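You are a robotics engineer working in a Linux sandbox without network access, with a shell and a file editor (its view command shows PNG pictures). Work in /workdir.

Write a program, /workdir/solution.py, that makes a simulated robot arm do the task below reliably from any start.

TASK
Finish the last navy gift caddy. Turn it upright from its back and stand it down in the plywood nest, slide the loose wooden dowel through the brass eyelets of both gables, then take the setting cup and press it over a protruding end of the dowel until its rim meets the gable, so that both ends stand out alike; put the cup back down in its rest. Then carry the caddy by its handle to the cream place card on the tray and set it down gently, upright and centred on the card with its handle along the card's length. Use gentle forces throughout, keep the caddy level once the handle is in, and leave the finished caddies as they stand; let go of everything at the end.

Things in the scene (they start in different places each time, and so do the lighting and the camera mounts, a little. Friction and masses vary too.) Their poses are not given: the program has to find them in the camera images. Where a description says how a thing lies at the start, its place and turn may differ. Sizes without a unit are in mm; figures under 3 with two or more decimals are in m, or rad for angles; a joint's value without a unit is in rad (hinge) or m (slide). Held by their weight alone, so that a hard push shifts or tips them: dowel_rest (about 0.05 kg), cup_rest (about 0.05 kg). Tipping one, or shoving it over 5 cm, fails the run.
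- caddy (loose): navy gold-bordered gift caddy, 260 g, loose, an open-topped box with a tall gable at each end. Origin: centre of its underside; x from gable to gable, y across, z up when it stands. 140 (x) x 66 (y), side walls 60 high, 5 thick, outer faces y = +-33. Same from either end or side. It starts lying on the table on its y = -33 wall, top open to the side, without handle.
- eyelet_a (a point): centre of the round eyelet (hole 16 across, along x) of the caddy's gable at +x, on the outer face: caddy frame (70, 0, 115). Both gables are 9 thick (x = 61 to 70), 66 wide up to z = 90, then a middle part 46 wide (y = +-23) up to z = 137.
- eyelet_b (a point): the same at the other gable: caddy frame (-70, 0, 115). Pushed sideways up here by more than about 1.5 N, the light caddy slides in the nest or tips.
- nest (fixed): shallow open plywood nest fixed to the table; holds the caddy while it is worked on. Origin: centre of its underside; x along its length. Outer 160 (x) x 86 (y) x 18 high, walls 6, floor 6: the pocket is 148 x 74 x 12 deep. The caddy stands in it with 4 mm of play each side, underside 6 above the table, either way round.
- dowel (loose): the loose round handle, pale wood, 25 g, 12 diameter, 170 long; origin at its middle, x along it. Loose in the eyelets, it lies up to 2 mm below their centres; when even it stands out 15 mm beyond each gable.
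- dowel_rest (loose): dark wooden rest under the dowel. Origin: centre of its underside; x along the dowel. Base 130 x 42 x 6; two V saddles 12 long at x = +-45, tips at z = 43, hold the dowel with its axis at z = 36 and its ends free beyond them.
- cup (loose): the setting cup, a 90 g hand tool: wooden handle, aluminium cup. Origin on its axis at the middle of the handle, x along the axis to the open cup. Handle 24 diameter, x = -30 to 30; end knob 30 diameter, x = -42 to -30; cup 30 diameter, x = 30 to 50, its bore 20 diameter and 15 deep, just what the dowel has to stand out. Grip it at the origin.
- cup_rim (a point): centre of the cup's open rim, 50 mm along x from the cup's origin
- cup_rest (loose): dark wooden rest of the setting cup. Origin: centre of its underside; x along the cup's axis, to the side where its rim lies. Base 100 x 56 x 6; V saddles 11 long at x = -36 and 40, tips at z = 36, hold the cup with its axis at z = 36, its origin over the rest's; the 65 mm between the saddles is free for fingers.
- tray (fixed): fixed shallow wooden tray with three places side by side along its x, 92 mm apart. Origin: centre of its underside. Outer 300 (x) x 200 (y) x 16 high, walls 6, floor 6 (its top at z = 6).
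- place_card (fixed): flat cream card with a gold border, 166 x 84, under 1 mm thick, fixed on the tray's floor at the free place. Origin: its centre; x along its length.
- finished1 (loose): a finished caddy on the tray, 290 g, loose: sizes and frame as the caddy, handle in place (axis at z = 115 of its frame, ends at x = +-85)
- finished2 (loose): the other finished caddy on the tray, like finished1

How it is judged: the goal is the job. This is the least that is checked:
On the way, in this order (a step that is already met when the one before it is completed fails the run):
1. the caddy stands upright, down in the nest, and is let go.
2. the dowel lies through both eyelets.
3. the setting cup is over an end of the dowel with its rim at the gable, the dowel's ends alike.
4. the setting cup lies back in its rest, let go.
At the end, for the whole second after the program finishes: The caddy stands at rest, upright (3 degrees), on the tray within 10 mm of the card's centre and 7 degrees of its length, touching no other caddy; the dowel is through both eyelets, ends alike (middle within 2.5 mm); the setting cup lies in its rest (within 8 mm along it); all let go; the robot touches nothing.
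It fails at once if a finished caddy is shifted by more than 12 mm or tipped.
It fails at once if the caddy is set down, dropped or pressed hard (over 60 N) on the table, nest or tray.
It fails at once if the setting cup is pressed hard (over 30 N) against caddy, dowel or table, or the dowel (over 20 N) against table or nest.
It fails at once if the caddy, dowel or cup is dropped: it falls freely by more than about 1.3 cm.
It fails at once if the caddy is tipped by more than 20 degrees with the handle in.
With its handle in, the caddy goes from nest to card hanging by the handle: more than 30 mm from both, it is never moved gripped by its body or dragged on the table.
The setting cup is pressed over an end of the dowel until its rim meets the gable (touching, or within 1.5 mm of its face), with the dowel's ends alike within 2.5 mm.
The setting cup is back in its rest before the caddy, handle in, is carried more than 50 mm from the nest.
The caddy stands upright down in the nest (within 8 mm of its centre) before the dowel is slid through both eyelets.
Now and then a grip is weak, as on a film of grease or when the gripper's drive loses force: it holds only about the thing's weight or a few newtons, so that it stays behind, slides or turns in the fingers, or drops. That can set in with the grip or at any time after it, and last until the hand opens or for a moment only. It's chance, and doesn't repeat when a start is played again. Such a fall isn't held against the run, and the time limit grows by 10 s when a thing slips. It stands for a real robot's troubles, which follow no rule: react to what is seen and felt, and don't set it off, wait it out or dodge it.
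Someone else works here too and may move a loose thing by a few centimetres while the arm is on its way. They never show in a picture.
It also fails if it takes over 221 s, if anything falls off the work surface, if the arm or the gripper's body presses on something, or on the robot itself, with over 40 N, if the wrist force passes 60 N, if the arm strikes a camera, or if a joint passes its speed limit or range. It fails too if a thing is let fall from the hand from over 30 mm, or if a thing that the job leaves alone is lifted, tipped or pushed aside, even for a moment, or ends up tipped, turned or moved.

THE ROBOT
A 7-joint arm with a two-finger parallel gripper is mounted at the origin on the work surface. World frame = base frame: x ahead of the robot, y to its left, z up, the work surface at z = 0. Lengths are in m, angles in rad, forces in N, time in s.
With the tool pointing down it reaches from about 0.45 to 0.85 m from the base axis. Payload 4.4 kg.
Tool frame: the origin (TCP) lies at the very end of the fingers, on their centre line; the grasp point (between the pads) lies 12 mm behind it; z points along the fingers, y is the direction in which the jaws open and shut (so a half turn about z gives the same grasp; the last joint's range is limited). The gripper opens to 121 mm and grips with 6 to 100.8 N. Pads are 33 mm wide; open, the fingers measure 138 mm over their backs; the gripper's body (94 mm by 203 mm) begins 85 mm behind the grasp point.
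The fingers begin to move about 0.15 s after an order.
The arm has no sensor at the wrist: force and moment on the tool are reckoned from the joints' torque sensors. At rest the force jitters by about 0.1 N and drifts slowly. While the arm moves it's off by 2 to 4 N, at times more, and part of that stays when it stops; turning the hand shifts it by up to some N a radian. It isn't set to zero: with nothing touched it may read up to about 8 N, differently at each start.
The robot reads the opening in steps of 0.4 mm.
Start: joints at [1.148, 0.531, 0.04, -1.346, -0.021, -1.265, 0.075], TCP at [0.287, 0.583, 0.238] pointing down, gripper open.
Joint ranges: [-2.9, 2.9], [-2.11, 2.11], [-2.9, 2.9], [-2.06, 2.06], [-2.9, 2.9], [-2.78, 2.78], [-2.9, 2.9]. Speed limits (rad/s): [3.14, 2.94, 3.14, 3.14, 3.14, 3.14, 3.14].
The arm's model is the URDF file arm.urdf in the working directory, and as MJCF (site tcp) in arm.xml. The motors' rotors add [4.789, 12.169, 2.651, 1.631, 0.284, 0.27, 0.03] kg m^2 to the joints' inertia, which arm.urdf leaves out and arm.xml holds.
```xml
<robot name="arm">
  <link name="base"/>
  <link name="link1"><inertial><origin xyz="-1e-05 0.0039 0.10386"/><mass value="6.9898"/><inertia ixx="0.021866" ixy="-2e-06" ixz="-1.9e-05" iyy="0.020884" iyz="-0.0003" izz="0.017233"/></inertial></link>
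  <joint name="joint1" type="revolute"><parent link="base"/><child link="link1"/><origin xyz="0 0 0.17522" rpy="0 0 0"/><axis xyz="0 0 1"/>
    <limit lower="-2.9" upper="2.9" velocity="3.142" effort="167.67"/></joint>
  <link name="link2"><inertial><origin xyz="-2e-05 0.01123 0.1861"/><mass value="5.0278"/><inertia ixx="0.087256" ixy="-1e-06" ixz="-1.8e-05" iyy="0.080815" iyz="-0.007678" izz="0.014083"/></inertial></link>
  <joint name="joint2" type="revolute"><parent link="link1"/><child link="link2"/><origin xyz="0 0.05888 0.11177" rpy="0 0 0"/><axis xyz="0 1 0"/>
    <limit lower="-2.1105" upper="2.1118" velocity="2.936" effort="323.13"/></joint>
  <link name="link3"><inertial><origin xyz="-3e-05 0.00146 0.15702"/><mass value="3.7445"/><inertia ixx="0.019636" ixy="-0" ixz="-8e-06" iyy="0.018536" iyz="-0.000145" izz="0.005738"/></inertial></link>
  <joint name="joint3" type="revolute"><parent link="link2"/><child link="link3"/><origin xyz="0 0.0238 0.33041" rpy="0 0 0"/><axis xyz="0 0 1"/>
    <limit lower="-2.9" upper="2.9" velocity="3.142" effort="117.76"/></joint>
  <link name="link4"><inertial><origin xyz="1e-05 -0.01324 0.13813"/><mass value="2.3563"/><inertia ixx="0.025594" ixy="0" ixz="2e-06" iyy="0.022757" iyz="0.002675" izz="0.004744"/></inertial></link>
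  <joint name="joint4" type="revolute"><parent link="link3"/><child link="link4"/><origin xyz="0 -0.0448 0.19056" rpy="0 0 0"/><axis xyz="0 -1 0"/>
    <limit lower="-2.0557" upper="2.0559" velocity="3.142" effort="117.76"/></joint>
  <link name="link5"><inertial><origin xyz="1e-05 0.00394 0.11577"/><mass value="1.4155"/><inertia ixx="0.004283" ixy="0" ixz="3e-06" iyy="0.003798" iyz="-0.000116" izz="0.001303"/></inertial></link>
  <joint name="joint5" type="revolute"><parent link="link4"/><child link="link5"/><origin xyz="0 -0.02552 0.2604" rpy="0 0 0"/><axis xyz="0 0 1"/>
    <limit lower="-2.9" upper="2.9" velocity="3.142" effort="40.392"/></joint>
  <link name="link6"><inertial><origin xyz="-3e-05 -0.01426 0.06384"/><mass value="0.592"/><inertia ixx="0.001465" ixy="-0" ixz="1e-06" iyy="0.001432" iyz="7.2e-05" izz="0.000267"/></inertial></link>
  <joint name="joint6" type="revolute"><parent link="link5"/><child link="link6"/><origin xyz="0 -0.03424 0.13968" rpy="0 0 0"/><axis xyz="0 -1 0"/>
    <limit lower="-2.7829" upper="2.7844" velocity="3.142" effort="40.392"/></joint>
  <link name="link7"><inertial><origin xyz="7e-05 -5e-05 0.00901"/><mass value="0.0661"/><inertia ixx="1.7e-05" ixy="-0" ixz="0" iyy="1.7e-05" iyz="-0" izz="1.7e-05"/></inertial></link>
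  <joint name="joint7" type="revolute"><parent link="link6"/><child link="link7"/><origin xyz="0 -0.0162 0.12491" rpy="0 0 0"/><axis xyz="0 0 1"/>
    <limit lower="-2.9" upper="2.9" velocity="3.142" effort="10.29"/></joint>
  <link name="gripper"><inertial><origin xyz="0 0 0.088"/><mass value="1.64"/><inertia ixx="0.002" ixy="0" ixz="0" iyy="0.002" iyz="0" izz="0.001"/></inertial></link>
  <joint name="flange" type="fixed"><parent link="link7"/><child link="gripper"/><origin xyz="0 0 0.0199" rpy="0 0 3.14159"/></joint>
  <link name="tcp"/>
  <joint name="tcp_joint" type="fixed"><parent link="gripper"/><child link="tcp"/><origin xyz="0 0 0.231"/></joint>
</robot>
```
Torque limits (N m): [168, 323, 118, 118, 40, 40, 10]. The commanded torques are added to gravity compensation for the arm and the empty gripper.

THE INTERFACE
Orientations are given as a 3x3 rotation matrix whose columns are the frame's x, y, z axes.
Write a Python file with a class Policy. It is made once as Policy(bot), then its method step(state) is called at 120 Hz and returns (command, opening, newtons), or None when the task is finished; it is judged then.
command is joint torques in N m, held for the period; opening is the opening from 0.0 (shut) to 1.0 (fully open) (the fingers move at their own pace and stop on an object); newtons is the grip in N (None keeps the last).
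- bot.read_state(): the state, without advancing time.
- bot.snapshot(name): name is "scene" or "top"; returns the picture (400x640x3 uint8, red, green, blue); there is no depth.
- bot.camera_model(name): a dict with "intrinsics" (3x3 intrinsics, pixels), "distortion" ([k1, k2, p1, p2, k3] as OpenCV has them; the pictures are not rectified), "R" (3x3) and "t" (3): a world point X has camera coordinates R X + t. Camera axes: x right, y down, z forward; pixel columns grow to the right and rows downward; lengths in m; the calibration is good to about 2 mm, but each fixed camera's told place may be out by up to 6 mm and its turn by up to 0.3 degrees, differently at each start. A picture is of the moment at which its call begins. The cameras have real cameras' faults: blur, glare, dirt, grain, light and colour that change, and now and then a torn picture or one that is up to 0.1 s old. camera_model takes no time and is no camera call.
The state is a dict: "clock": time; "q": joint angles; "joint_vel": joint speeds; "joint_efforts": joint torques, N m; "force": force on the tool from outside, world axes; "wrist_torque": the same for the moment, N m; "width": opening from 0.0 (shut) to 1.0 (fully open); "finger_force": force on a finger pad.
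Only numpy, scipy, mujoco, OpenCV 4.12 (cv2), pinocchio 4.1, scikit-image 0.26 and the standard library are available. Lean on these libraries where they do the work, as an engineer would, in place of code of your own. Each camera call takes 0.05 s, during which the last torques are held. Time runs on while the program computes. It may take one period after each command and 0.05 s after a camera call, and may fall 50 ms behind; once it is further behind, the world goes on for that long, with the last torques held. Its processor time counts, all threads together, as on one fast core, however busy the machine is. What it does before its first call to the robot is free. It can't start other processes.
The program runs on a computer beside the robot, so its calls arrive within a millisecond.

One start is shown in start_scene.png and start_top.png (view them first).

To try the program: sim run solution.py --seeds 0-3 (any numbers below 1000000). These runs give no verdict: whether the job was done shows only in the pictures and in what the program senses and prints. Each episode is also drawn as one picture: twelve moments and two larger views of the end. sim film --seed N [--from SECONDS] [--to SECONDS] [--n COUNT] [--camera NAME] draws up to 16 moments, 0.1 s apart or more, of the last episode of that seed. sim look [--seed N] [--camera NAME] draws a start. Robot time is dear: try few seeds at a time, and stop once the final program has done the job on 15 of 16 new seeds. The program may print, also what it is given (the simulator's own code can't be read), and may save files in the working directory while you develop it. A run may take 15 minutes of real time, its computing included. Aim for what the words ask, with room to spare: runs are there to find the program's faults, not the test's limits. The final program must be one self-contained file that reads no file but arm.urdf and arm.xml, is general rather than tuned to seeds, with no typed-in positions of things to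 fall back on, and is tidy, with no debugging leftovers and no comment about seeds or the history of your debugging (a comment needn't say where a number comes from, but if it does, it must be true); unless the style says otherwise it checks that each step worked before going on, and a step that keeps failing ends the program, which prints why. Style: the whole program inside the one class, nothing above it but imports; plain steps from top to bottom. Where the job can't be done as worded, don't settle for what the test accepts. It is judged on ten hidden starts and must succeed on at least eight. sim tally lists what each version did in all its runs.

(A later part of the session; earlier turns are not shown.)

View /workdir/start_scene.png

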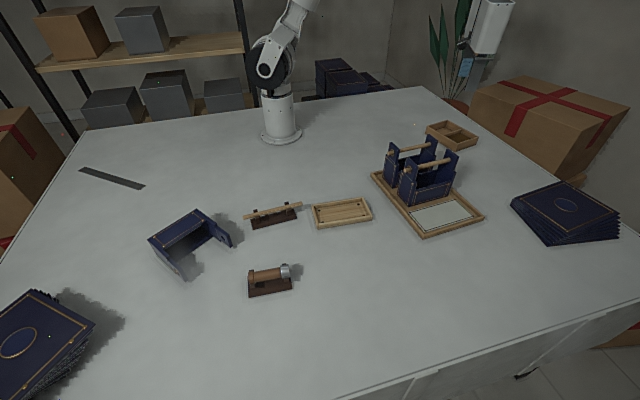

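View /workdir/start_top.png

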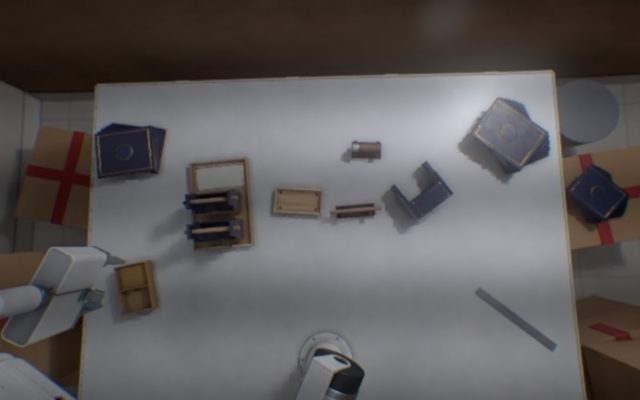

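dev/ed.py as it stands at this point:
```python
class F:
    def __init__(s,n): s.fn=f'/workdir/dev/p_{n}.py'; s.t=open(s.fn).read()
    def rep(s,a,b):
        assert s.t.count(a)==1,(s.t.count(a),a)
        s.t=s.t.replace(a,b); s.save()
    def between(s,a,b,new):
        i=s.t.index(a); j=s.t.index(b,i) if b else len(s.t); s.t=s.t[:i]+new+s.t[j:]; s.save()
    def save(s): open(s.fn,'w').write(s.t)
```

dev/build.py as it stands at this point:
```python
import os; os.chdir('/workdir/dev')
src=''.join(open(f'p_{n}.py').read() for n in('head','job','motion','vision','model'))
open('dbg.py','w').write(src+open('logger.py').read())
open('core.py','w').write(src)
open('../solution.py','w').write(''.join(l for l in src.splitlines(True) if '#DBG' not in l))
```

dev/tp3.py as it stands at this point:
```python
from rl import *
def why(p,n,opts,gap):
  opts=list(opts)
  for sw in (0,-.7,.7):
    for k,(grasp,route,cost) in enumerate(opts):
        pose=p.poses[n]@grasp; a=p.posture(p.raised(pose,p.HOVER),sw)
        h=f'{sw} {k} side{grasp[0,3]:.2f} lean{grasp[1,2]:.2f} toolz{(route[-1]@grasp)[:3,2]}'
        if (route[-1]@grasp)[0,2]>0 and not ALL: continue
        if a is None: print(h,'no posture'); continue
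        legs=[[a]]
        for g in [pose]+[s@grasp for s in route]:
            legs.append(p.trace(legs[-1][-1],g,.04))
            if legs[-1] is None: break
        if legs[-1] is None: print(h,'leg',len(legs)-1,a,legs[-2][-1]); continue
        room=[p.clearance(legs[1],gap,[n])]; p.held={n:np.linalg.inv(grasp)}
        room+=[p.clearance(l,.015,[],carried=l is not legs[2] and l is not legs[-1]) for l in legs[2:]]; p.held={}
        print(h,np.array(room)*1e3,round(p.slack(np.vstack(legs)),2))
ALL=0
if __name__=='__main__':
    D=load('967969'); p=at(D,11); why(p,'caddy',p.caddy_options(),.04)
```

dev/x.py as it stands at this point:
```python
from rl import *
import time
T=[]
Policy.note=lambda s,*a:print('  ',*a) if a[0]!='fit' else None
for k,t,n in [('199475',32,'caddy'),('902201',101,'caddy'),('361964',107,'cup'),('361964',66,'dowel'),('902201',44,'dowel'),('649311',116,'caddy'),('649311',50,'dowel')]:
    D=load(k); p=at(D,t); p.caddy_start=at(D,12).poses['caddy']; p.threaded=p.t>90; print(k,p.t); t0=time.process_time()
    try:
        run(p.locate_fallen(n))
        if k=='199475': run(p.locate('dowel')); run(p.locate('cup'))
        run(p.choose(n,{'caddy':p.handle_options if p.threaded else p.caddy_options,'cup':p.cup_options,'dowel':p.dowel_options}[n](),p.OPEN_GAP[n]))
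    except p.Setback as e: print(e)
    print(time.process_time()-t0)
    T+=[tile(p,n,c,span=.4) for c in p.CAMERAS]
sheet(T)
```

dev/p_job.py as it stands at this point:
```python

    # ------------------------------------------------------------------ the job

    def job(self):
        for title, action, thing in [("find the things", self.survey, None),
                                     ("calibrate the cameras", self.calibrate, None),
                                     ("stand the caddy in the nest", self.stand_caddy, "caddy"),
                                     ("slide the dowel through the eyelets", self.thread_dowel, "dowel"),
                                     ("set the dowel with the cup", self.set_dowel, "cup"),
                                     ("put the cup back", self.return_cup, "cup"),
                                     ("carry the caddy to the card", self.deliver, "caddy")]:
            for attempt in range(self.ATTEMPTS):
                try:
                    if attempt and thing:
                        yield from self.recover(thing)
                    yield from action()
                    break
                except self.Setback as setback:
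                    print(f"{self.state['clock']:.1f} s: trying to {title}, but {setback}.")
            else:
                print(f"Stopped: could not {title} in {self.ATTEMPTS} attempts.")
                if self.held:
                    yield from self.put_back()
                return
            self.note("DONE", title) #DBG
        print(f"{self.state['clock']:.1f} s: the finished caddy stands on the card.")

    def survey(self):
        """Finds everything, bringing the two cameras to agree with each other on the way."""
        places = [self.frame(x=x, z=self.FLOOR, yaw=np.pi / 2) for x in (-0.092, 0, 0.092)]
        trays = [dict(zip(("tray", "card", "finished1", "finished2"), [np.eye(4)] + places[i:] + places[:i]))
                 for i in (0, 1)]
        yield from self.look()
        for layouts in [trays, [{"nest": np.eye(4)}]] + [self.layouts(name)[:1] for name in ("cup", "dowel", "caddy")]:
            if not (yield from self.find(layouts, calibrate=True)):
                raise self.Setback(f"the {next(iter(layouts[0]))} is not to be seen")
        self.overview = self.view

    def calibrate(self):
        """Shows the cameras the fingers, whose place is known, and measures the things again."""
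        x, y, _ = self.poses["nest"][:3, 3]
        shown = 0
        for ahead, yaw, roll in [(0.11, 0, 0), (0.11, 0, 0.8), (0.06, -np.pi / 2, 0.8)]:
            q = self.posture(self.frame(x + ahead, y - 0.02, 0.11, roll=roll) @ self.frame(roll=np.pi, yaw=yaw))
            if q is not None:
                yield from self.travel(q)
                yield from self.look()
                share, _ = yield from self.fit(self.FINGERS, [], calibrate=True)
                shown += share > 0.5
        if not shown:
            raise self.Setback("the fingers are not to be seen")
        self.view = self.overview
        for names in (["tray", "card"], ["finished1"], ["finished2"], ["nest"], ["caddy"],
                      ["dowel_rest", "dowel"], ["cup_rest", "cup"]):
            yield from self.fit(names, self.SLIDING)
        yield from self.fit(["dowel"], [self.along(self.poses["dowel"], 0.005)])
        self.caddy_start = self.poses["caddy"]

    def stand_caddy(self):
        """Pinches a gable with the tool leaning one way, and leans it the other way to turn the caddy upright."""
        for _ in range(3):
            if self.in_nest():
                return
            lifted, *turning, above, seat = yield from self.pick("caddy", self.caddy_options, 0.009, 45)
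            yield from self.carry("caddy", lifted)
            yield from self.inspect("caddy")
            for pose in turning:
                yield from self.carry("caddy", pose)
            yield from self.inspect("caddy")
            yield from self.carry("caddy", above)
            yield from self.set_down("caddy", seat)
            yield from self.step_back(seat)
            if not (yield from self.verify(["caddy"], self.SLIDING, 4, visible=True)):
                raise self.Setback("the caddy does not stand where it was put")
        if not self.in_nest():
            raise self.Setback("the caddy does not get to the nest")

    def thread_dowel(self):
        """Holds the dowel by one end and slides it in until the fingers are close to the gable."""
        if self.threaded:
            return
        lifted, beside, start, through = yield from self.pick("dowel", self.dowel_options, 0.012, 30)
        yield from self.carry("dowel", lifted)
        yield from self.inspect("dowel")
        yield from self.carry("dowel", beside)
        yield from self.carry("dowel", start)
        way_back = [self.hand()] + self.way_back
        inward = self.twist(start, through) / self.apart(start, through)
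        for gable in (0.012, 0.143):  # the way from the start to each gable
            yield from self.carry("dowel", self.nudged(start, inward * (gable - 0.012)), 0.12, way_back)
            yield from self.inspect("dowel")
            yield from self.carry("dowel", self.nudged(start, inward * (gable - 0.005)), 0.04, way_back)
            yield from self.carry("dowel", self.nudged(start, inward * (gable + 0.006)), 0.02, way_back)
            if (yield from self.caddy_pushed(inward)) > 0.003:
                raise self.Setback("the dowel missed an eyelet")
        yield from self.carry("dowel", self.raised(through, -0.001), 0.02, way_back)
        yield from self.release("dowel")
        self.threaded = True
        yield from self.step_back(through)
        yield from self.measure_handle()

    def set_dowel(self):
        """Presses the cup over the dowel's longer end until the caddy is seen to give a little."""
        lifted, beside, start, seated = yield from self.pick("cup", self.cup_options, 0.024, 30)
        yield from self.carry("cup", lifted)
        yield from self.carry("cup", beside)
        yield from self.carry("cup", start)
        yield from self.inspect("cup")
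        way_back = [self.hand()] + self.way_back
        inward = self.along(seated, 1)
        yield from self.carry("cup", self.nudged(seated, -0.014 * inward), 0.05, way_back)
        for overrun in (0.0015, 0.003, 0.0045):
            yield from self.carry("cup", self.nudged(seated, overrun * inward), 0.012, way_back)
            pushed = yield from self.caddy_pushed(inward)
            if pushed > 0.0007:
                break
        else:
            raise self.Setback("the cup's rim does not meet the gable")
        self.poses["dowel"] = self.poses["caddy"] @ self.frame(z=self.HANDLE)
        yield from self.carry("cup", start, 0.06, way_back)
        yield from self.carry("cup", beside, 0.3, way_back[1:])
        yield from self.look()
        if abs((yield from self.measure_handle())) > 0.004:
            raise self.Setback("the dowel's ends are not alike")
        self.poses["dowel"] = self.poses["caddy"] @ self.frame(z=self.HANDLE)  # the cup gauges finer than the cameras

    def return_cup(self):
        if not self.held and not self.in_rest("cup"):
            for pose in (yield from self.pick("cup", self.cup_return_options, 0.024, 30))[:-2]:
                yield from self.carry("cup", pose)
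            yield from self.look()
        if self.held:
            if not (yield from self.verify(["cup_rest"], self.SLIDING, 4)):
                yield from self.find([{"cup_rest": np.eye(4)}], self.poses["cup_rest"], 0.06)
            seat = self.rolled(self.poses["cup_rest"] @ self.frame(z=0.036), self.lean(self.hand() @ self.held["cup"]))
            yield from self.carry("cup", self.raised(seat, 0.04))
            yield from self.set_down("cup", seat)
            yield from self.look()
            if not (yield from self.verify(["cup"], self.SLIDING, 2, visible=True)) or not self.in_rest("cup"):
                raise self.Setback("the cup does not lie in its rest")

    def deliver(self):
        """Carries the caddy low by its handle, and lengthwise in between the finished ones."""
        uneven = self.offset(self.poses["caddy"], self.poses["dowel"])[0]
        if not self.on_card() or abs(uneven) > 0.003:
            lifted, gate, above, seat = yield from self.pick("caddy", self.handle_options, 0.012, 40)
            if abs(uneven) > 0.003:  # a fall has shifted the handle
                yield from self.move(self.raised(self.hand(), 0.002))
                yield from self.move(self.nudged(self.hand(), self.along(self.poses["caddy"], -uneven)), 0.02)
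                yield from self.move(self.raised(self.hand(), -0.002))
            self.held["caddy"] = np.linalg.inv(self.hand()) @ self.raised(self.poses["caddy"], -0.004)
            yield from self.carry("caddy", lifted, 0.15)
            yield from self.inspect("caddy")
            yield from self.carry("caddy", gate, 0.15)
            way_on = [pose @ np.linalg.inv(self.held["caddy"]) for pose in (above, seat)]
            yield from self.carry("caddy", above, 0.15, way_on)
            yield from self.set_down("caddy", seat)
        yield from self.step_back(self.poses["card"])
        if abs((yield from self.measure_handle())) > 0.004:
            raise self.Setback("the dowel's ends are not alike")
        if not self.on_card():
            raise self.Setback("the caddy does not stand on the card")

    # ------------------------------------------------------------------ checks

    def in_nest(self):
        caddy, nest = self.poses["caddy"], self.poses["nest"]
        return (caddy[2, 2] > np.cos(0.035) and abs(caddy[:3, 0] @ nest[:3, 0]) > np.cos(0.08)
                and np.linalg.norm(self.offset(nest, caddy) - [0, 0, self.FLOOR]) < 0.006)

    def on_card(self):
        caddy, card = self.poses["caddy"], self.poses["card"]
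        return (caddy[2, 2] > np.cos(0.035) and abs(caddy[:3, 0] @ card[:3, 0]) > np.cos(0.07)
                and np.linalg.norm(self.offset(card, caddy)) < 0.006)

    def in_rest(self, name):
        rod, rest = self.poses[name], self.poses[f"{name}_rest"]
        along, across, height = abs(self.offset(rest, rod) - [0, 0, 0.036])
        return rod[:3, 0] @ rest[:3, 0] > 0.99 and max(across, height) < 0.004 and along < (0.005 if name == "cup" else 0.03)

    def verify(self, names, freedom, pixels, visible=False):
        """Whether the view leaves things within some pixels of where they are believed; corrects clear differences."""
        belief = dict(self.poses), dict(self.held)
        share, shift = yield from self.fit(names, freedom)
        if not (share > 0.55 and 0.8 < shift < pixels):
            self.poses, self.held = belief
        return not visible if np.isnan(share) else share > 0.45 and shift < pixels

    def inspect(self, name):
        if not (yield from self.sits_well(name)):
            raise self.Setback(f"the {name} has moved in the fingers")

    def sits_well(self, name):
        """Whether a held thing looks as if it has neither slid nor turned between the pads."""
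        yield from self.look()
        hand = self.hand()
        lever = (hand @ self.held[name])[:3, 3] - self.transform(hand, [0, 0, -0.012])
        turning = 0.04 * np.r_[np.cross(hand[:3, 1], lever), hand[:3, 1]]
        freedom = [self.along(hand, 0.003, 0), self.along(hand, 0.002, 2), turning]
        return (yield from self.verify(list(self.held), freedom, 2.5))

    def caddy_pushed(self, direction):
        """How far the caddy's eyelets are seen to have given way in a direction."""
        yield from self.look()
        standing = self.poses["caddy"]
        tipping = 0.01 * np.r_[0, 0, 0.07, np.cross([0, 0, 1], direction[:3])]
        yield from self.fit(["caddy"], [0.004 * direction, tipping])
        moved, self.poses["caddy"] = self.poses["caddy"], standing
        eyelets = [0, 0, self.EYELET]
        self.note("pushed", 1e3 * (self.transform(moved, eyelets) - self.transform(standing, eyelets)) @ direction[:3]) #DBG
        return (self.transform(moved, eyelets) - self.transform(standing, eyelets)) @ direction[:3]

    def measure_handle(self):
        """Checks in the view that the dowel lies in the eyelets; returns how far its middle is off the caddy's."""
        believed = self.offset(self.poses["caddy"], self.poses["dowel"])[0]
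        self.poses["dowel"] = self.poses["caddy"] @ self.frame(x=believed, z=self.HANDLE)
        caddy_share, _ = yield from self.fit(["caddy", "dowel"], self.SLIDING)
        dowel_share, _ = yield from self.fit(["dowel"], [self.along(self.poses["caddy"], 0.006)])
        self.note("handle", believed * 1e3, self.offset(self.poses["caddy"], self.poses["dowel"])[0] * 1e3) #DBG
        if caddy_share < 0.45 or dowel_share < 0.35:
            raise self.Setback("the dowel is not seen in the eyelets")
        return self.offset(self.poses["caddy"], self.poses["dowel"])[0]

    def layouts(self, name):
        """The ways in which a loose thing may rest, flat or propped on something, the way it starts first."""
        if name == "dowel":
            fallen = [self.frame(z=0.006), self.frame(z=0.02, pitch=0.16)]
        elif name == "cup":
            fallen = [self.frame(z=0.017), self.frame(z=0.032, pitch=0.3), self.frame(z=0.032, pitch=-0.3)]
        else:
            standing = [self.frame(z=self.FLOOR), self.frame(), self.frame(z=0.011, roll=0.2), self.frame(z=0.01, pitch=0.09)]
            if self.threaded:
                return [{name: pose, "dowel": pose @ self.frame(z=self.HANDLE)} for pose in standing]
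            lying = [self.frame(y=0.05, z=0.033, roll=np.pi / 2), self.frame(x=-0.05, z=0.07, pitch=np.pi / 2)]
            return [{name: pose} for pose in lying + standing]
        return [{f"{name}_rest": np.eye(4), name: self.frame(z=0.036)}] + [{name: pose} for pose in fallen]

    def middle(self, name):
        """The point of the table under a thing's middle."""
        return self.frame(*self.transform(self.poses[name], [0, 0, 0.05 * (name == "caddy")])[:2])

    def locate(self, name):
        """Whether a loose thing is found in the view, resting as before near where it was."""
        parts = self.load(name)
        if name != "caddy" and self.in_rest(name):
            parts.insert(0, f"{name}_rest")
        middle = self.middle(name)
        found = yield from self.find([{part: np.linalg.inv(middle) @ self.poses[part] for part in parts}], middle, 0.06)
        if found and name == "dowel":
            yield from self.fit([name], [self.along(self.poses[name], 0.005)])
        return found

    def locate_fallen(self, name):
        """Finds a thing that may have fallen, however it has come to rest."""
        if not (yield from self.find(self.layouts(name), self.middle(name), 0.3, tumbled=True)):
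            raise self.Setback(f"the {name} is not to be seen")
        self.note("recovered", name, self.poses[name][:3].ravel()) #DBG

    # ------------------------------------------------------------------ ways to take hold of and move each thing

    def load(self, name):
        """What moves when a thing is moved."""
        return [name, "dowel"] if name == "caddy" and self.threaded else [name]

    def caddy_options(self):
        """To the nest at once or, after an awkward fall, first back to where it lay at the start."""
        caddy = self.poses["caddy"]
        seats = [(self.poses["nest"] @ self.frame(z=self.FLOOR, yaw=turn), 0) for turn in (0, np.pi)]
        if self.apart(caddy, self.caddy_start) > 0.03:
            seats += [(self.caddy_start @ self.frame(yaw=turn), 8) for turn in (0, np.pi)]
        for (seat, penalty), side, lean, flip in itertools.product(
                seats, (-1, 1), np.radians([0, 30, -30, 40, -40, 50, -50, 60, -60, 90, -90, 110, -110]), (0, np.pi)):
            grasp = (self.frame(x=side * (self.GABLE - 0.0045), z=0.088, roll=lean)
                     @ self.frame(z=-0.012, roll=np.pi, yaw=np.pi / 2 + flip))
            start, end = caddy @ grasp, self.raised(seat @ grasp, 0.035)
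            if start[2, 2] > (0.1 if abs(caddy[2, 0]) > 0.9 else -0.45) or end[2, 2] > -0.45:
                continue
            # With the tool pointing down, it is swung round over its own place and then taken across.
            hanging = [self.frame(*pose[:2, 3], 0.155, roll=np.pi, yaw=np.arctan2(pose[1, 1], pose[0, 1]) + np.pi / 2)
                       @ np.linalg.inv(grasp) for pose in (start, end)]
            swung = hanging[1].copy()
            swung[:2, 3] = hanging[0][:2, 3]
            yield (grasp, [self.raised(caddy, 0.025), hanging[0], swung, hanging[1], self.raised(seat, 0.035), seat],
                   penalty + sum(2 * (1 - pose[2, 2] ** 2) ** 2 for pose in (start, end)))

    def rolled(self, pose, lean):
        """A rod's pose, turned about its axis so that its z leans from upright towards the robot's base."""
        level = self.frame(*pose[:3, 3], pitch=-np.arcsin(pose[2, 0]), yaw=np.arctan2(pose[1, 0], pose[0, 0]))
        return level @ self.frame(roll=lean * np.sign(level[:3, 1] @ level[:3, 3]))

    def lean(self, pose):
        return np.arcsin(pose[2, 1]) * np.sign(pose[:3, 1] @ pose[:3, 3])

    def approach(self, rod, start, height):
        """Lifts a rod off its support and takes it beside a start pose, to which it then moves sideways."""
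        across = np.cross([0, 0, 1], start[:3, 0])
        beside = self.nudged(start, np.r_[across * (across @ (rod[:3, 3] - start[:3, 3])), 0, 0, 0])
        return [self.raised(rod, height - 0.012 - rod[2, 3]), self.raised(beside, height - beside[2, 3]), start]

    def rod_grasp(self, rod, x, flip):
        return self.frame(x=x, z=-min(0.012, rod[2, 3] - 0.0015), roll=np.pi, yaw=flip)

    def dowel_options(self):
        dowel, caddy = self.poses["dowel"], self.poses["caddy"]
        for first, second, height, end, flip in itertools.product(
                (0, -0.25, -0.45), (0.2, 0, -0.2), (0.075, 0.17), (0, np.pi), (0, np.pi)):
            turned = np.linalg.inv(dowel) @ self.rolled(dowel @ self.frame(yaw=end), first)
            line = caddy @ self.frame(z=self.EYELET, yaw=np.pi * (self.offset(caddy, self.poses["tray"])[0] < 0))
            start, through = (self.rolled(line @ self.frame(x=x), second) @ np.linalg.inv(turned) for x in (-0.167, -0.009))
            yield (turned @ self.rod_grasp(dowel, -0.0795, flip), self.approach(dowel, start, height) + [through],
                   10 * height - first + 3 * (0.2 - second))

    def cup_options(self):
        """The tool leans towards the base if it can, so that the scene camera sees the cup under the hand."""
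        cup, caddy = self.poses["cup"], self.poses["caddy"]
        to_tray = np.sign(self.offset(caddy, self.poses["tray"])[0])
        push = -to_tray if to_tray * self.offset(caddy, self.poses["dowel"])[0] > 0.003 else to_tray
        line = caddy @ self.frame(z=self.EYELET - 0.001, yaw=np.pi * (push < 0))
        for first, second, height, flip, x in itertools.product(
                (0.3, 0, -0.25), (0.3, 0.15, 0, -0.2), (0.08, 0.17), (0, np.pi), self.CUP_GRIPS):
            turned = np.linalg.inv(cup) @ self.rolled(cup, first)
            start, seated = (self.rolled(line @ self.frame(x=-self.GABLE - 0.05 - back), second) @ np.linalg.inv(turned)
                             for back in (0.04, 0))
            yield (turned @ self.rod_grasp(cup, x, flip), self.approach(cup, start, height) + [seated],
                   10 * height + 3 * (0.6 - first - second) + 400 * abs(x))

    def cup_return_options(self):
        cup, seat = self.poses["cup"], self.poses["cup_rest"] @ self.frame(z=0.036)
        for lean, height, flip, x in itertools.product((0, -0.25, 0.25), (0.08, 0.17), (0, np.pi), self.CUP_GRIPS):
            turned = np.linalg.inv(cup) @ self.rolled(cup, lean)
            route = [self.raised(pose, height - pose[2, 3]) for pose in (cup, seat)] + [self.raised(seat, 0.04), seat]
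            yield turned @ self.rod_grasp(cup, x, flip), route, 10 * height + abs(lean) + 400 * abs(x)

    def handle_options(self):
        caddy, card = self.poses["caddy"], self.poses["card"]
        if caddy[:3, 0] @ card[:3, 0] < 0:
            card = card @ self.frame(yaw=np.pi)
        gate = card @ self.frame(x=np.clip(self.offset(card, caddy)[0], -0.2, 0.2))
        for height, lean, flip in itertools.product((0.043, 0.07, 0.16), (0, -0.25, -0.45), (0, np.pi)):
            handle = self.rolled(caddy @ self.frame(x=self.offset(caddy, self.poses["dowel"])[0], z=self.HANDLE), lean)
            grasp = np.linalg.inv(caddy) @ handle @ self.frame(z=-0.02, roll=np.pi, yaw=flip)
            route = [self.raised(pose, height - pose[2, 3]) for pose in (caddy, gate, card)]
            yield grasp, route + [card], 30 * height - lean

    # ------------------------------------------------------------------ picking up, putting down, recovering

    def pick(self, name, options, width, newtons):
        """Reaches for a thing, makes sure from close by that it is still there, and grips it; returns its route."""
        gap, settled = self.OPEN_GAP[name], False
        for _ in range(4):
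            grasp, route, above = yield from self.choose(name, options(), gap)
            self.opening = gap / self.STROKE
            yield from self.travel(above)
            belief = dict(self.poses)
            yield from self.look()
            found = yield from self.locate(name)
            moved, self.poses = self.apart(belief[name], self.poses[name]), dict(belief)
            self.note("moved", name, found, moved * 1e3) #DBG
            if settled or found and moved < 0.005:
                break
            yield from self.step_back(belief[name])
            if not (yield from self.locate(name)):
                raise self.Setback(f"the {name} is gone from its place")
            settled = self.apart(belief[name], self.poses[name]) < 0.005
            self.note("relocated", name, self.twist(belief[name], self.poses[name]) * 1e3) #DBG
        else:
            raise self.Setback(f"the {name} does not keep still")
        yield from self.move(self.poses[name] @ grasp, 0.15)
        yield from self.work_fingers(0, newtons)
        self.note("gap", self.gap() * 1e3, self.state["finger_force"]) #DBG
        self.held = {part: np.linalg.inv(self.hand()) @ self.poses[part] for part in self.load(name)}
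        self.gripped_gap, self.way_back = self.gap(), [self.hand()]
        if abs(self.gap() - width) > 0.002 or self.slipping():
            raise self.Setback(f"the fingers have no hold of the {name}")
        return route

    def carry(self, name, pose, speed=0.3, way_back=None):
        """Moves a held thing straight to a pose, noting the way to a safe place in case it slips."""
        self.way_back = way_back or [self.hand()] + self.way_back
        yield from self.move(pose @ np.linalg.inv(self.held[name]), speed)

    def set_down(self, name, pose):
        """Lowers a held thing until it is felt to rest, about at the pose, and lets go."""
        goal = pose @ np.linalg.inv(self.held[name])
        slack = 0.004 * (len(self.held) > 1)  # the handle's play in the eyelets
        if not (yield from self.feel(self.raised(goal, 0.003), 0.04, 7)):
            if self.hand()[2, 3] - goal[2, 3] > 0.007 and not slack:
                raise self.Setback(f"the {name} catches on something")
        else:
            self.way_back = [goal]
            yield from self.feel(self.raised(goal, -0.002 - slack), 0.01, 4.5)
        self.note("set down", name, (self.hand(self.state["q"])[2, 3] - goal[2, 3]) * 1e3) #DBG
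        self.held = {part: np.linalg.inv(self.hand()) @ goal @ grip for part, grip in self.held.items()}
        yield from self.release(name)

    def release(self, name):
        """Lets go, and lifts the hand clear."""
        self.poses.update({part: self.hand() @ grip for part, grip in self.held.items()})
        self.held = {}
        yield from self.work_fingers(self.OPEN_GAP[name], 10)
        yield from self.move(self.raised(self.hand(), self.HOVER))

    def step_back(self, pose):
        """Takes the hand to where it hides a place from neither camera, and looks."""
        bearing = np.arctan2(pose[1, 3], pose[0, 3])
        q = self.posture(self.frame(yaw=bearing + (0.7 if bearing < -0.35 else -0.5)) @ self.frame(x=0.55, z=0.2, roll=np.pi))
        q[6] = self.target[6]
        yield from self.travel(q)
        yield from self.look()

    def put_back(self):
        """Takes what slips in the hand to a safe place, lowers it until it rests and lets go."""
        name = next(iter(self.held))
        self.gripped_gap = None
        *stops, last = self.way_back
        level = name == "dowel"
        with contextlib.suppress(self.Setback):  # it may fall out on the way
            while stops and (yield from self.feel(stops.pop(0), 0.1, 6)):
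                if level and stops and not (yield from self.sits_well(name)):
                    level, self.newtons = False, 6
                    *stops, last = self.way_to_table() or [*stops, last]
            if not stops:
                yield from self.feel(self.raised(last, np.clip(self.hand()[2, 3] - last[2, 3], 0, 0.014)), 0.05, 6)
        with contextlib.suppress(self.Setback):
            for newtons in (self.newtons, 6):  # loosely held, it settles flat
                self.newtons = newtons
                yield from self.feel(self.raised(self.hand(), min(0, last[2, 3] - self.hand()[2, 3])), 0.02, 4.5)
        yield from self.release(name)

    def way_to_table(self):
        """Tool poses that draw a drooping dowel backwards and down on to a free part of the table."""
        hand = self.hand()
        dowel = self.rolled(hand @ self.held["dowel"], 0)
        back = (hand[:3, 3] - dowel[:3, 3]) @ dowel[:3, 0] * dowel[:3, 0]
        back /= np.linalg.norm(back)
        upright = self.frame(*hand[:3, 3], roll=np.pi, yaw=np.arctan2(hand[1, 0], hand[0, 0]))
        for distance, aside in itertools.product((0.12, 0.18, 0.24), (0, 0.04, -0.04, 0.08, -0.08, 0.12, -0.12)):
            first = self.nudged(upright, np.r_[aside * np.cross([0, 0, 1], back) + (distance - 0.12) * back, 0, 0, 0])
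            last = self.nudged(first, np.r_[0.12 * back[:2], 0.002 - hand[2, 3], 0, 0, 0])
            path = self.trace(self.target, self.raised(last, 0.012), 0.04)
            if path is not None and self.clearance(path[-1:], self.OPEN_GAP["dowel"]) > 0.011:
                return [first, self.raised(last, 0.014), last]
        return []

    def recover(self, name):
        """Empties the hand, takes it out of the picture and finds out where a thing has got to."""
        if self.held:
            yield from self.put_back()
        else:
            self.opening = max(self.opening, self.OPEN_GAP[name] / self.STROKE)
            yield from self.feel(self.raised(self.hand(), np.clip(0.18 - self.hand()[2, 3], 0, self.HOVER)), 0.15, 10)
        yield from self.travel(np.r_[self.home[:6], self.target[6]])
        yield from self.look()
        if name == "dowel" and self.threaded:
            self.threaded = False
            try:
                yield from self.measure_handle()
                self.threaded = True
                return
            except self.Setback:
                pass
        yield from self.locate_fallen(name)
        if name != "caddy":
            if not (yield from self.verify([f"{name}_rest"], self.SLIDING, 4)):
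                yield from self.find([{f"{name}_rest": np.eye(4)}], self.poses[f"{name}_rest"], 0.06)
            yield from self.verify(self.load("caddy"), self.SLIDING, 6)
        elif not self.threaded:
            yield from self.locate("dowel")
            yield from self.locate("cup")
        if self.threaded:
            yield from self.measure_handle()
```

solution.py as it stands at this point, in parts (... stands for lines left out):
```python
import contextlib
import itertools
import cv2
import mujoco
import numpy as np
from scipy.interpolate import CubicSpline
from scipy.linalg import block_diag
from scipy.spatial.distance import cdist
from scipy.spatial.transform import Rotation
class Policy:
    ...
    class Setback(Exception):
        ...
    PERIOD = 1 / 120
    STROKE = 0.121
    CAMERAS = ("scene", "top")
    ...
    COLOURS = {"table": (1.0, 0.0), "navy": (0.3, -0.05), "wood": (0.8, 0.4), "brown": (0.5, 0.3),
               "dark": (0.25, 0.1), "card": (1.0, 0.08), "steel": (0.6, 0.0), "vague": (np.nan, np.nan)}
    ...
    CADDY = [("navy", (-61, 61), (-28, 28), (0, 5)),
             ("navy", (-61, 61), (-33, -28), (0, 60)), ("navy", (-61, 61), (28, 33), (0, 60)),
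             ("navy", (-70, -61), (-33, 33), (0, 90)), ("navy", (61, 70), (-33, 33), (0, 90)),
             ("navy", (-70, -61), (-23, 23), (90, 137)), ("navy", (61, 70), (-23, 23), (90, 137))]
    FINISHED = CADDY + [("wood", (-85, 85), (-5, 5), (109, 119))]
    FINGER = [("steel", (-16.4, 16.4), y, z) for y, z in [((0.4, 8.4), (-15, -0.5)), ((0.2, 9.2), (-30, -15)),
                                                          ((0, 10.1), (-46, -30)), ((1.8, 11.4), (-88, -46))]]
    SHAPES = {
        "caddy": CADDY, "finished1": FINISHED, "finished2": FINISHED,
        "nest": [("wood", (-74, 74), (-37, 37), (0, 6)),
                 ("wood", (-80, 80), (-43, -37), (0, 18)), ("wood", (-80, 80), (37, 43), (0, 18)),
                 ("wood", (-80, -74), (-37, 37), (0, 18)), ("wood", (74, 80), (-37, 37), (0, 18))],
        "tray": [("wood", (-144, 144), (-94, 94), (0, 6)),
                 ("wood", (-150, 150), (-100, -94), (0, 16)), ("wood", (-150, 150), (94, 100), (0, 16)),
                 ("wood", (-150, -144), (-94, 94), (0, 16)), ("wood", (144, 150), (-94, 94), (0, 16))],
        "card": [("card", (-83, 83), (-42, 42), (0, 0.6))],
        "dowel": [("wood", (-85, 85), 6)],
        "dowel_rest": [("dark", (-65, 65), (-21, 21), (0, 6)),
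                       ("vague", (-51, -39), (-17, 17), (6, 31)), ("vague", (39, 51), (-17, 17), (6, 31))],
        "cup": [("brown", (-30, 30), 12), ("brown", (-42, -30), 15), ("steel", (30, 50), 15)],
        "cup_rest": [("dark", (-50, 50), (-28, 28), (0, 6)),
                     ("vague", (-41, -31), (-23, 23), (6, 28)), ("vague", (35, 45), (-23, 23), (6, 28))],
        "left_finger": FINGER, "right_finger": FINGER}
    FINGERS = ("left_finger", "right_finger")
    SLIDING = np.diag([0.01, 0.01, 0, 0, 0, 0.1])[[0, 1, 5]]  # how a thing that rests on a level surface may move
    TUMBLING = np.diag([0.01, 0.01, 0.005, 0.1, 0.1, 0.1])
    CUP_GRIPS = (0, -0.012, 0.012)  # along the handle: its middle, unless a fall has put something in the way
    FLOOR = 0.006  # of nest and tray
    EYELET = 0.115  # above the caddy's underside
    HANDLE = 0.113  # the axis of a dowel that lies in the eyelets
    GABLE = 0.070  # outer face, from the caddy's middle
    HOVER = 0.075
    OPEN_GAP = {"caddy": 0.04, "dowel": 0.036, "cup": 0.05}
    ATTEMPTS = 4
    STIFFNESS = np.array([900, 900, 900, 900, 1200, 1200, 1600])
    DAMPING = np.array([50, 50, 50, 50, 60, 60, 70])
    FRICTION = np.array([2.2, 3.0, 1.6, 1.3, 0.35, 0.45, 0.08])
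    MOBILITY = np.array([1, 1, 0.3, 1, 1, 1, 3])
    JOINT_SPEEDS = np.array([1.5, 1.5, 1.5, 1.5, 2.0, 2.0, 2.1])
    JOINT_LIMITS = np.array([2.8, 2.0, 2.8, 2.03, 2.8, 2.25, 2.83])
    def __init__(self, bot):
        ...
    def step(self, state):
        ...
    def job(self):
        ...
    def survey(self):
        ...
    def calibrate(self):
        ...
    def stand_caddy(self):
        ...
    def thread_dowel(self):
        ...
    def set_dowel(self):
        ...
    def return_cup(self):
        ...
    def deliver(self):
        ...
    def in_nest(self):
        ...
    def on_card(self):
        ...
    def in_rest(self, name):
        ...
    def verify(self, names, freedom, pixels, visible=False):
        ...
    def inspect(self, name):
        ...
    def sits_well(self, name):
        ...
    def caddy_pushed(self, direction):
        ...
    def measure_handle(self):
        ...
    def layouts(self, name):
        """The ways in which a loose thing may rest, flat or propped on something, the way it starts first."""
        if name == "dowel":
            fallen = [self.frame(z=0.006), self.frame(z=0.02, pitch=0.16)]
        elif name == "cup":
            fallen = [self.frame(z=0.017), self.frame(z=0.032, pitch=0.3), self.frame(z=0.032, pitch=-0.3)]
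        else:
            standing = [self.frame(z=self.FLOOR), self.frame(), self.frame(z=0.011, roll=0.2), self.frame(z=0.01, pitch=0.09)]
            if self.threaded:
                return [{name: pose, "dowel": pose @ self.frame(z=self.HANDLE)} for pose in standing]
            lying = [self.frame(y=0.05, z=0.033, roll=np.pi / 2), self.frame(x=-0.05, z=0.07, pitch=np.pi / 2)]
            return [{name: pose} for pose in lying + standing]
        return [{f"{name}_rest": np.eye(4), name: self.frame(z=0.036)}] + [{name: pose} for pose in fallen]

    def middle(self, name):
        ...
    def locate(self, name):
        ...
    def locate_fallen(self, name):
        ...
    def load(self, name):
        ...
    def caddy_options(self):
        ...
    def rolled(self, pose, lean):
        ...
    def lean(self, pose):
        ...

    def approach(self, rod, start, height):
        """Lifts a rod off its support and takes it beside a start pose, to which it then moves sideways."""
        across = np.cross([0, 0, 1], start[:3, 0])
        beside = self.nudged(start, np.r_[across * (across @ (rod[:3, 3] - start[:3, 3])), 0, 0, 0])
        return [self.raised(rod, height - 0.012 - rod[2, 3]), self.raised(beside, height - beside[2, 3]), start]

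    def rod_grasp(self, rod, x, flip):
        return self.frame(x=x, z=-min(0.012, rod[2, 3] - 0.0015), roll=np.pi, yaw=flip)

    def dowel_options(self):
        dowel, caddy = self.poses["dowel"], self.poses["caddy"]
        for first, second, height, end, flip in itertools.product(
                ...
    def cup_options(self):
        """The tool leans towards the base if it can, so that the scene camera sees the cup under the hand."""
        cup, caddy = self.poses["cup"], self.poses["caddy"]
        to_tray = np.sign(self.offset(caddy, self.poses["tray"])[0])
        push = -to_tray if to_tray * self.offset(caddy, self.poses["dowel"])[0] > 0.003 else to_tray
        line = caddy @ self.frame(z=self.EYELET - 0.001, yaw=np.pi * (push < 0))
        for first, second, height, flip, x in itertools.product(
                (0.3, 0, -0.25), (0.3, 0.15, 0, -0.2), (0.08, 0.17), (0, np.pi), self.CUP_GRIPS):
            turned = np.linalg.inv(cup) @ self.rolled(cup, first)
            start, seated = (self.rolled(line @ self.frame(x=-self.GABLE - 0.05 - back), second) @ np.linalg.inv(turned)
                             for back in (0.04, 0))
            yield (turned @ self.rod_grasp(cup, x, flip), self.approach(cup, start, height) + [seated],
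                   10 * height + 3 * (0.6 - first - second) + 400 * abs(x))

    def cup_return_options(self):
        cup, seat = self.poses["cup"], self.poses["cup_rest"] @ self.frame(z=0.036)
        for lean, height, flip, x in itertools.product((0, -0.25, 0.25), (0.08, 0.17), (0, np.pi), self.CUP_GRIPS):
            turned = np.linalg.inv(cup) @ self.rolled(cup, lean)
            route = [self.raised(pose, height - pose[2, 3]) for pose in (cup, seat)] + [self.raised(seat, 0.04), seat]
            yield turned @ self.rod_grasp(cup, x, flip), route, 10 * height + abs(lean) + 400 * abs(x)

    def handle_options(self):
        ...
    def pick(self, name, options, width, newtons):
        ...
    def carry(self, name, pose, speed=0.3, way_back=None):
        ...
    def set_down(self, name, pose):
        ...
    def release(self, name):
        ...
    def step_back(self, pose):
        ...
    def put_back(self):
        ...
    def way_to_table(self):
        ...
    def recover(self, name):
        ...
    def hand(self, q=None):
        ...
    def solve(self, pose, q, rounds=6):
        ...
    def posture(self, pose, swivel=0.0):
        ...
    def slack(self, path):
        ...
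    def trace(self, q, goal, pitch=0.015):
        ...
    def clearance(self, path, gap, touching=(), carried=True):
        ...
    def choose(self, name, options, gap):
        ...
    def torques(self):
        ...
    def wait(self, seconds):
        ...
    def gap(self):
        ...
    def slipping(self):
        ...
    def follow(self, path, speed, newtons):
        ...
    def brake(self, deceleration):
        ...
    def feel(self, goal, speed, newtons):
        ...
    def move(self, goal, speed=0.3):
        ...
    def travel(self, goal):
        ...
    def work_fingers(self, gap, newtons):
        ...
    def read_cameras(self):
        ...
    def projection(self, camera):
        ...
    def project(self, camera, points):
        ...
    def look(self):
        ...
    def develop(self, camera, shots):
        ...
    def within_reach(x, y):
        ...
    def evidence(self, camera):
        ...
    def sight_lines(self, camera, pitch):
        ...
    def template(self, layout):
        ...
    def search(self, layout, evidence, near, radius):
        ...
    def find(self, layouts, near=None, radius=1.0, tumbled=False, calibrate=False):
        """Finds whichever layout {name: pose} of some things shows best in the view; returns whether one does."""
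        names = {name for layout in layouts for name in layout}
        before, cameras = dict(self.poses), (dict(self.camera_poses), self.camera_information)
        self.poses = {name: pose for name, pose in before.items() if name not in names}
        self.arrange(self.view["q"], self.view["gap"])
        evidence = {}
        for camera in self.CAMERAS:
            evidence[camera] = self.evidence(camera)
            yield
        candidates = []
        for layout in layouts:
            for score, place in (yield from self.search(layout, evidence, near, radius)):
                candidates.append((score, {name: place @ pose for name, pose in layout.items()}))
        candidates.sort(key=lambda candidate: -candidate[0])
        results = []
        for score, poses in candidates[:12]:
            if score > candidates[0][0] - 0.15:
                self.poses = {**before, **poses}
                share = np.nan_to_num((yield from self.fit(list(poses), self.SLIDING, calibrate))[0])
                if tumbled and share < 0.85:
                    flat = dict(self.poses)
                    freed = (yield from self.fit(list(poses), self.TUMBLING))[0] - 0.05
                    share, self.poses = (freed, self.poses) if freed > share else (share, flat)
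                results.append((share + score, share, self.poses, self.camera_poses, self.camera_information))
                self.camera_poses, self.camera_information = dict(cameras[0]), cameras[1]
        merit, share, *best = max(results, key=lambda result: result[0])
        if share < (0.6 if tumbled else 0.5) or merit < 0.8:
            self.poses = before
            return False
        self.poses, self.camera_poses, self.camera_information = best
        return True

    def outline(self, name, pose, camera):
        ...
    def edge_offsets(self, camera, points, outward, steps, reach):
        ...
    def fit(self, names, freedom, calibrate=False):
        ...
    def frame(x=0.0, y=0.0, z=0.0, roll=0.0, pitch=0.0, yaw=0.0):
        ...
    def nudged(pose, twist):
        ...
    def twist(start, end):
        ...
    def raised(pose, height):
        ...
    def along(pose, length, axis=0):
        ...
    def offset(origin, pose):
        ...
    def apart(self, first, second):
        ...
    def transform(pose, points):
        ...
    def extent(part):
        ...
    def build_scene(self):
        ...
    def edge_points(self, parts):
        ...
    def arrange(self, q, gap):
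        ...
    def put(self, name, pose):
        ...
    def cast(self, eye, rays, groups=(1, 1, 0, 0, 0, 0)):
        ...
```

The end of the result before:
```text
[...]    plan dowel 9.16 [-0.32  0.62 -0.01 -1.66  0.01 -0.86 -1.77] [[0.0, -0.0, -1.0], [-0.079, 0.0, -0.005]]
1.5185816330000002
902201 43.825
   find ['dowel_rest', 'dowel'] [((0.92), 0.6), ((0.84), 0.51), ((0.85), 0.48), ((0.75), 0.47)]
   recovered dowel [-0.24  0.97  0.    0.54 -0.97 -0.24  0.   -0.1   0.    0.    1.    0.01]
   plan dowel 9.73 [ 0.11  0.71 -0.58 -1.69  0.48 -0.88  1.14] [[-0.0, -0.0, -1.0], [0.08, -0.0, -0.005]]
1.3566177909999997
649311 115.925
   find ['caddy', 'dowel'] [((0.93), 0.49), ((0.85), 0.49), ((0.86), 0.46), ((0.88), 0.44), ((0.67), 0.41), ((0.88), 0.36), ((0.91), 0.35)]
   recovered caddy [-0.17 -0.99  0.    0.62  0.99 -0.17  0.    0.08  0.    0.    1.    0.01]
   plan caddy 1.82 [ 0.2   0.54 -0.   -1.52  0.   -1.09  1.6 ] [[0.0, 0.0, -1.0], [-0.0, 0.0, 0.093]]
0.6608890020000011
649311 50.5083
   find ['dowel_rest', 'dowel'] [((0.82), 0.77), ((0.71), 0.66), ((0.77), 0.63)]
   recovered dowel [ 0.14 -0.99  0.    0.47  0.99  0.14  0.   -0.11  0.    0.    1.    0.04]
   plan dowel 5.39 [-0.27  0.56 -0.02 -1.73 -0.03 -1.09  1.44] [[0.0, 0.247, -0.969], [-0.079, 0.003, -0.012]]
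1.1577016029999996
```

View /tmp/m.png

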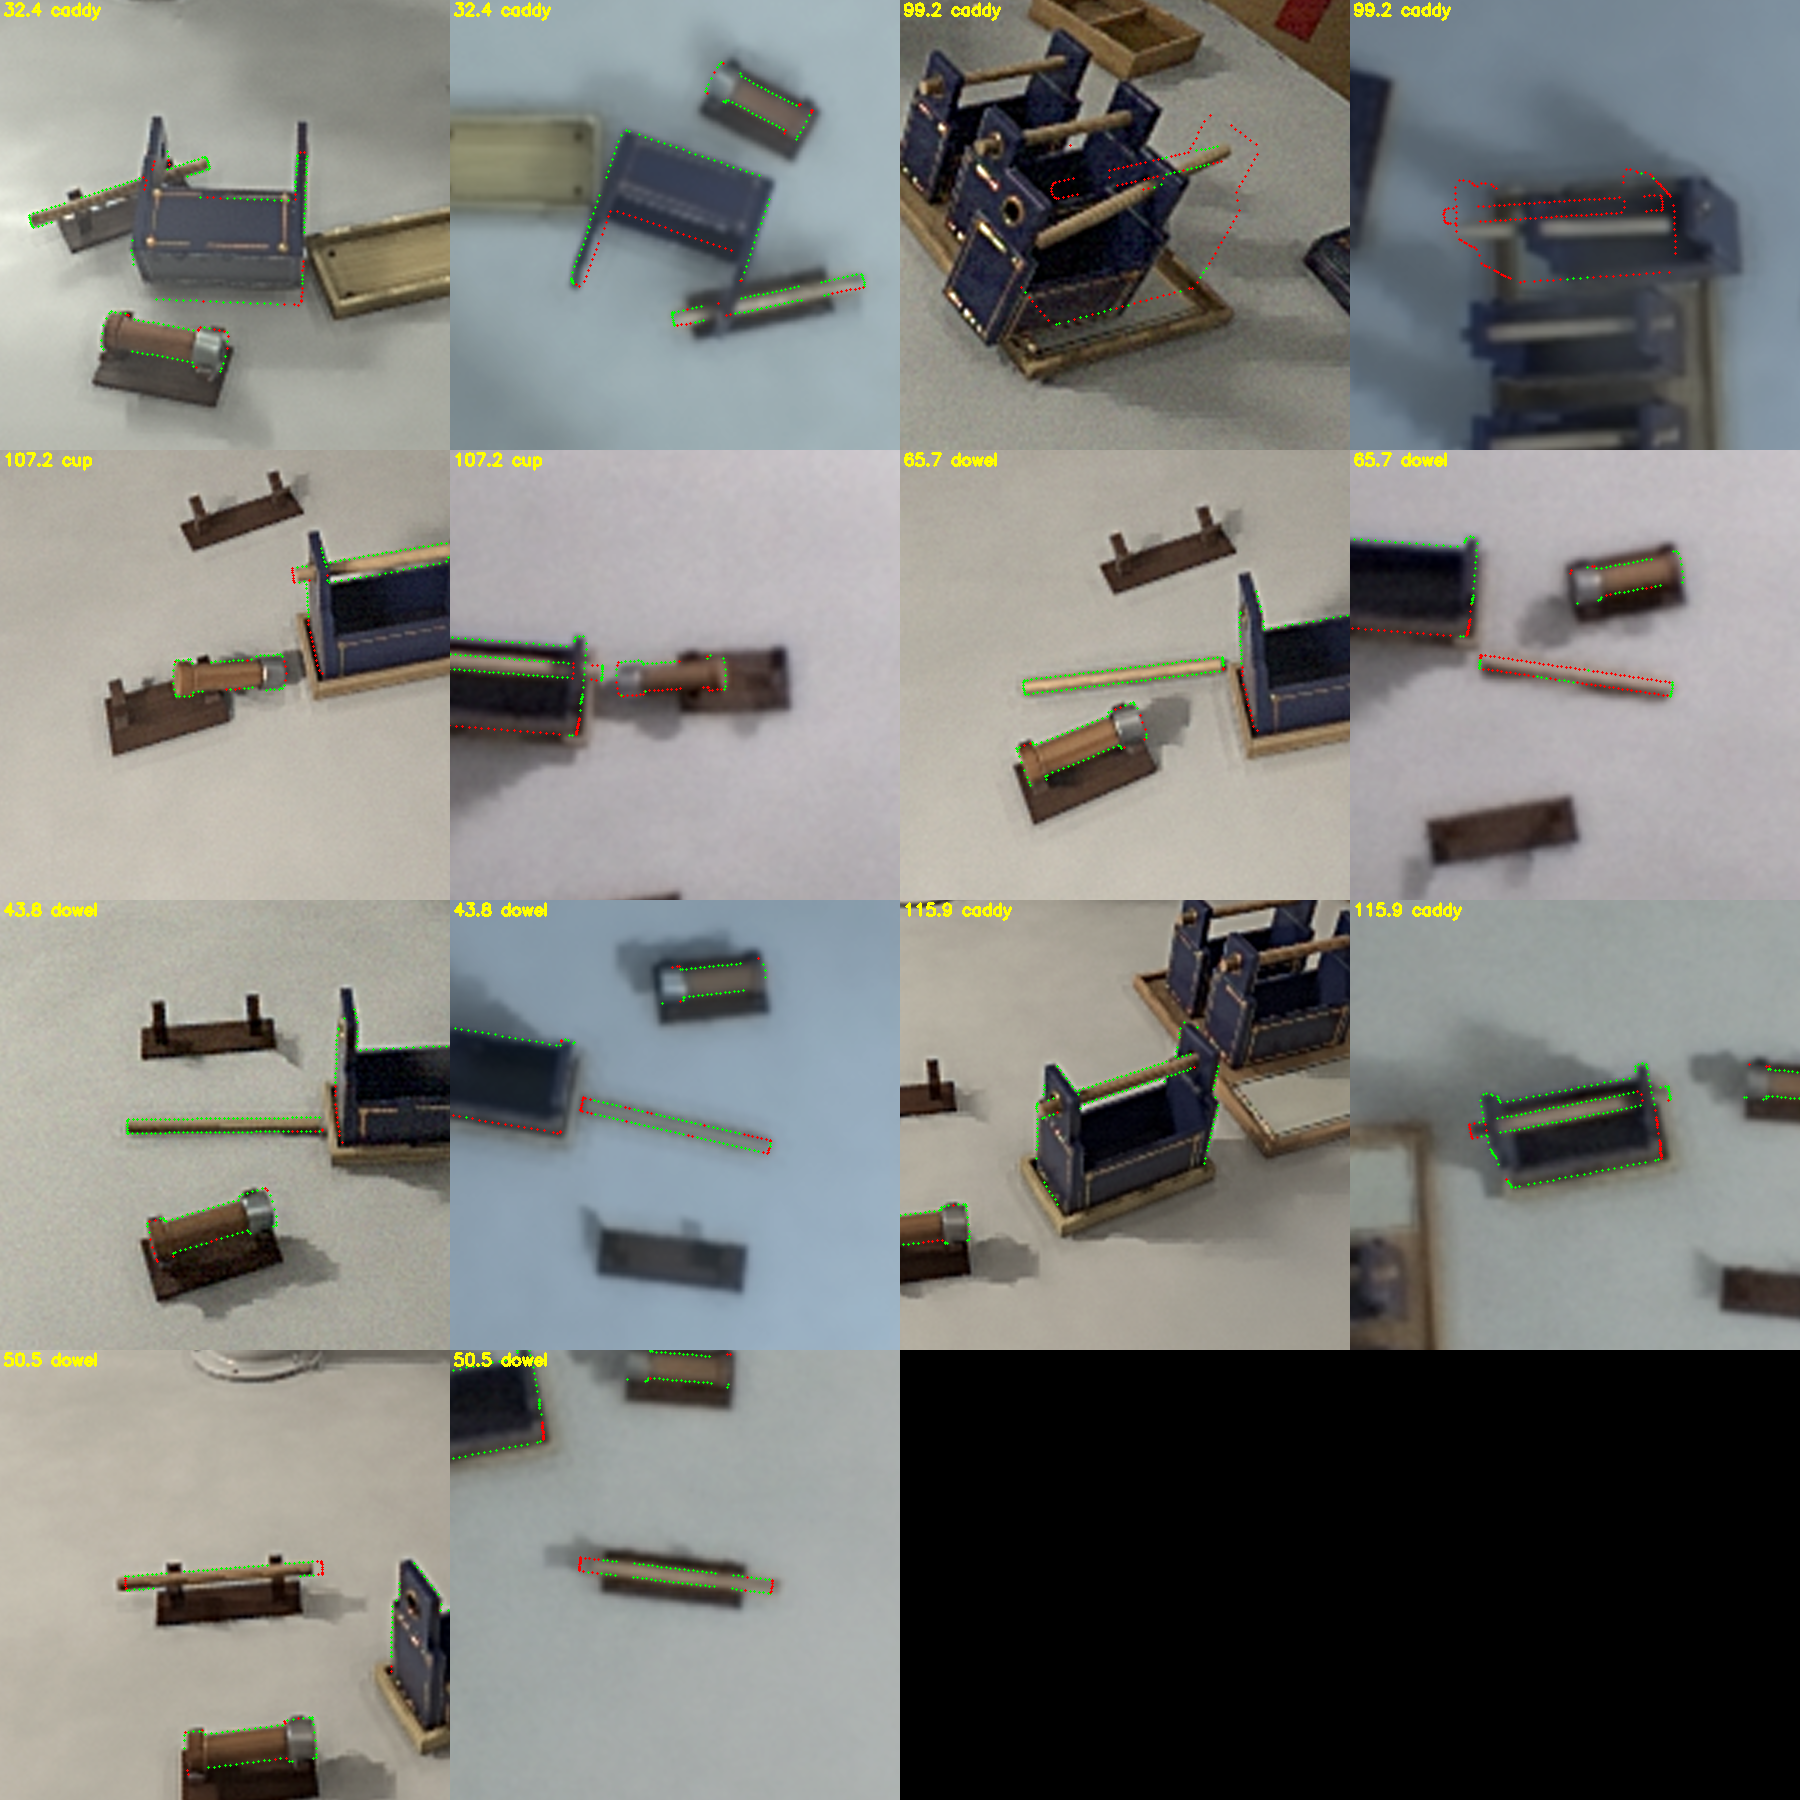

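```bash
cd /workdir/dev; python - <<'E'
from ed import F
j=F('job')
j.rep("self.frame(y=0.05, z=0.033, roll=np.pi / 2), self.frame(x=","self.frame(y=0.05, z=0.033, roll=np.pi / 2), self.frame(y=0.05, z=0.032, roll=np.pi / 2 - 0.3),\n                     self.frame(x=")
j.rep('''        self.note("recovered"''','''        if name == "dowel":
            yield from self.fit([name], [self.along(self.poses[name], 0.005)])
        self.note("recovered"''')
j.rep('''        return self.frame(x=x, z=-min(0.012, rod[2, 3] - 0.0015), roll=np.pi, yaw=flip)''','''        return self.frame(x=x, pitch=pitch) @ self.frame(z=-min(0.012, rod[2, 3] - 0.0015), roll=np.pi, yaw=flip)''')
j.rep("def rod_grasp(self, rod, x, flip):","def rod_grasp(self, rod, x, flip, pitch=0.0):")
j.t=j.t.replace("self.rod_grasp(cup, x, flip)","self.rod_grasp(cup, x, flip, np.arcsin(cup[2, 0]))"); j.save()
v=F('vision'); v.rep("if tumbled and share < 0.85:","if tumbled and share < 0.92:")
E
python build.py; cat > x.py <<'E'
from tp3 import *
import tp3; tp3.ALL=1
Policy.note=lambda s,*a:print('  ',*a) if a[0]!='fit' else None
T=[]
for k,t,n in [('199475',32,'caddy'),('361964',107,'cup')]:
    D=load(k); p=at(D,t); p.caddy_start=at(D,12).poses['caddy']; p.threaded=p.t>90; print(k,p.t)
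    run(p.locate_fallen(n))
    if k=='199475': run(p.locate('dowel')); run(p.locate('cup'))
    o={'caddy':p.caddy_options,'cup':p.cup_options}[n]
    try: run(p.choose(n,o(),p.OPEN_GAP[n]))
    except p.Setback as e: print(e); why(p,n,list(o()),p.OPEN_GAP[n])
E
OMP_NUM_THREADS=1 python x.py | sed 's/np.float64//g' | grep -v -E "^-?0.7|no posture" | head -70
```

```text
199475 32.4
   find ['caddy'] [((0.93), 0.79), ((0.87), 0.75), ((0.79), 0.74), ((0.72), 0.73), ((0.72), 0.72), ((0.75), 0.72), ((0.72), 0.68), ((0.66), 0.66), ((0.57), 0.65)]
   recovered caddy [-0.35  0.28 -0.9   0.59 -0.94 -0.1   0.33 -0.07 -0.    0.96  0.3   0.03]
   find ['dowel_rest', 'dowel'] [((0.96), 0.44), ((0.64), 0.39), ((0.59), 0.34)]
   find ['cup_rest', 'cup'] [((0.89), 0.63)]
   plan caddy 9.14 [ 0.03  0.62  0.02 -1.54  0.11 -1.26  0.35] [[0.0, -1.0, -0.0], [-0.066, -0.012, 0.088]]
361964 107.1583
   find ['cup_rest', 'cup'] [((0.57), 0.8), ((0.74), 0.8), ((0.46), 0.71), ((0.52), 0.67)]
   recovered cup [-0.01 -1.   -0.    0.65  0.96 -0.02  0.3  -0.14 -0.3  -0.    0.96  0.03]
   plan cup 11.62 [-0.15  0.69  0.01 -1.47 -0.   -0.98 -1.72] [[0.296, -0.0, -0.955], [0.016, 0.0, -0.011]]
```

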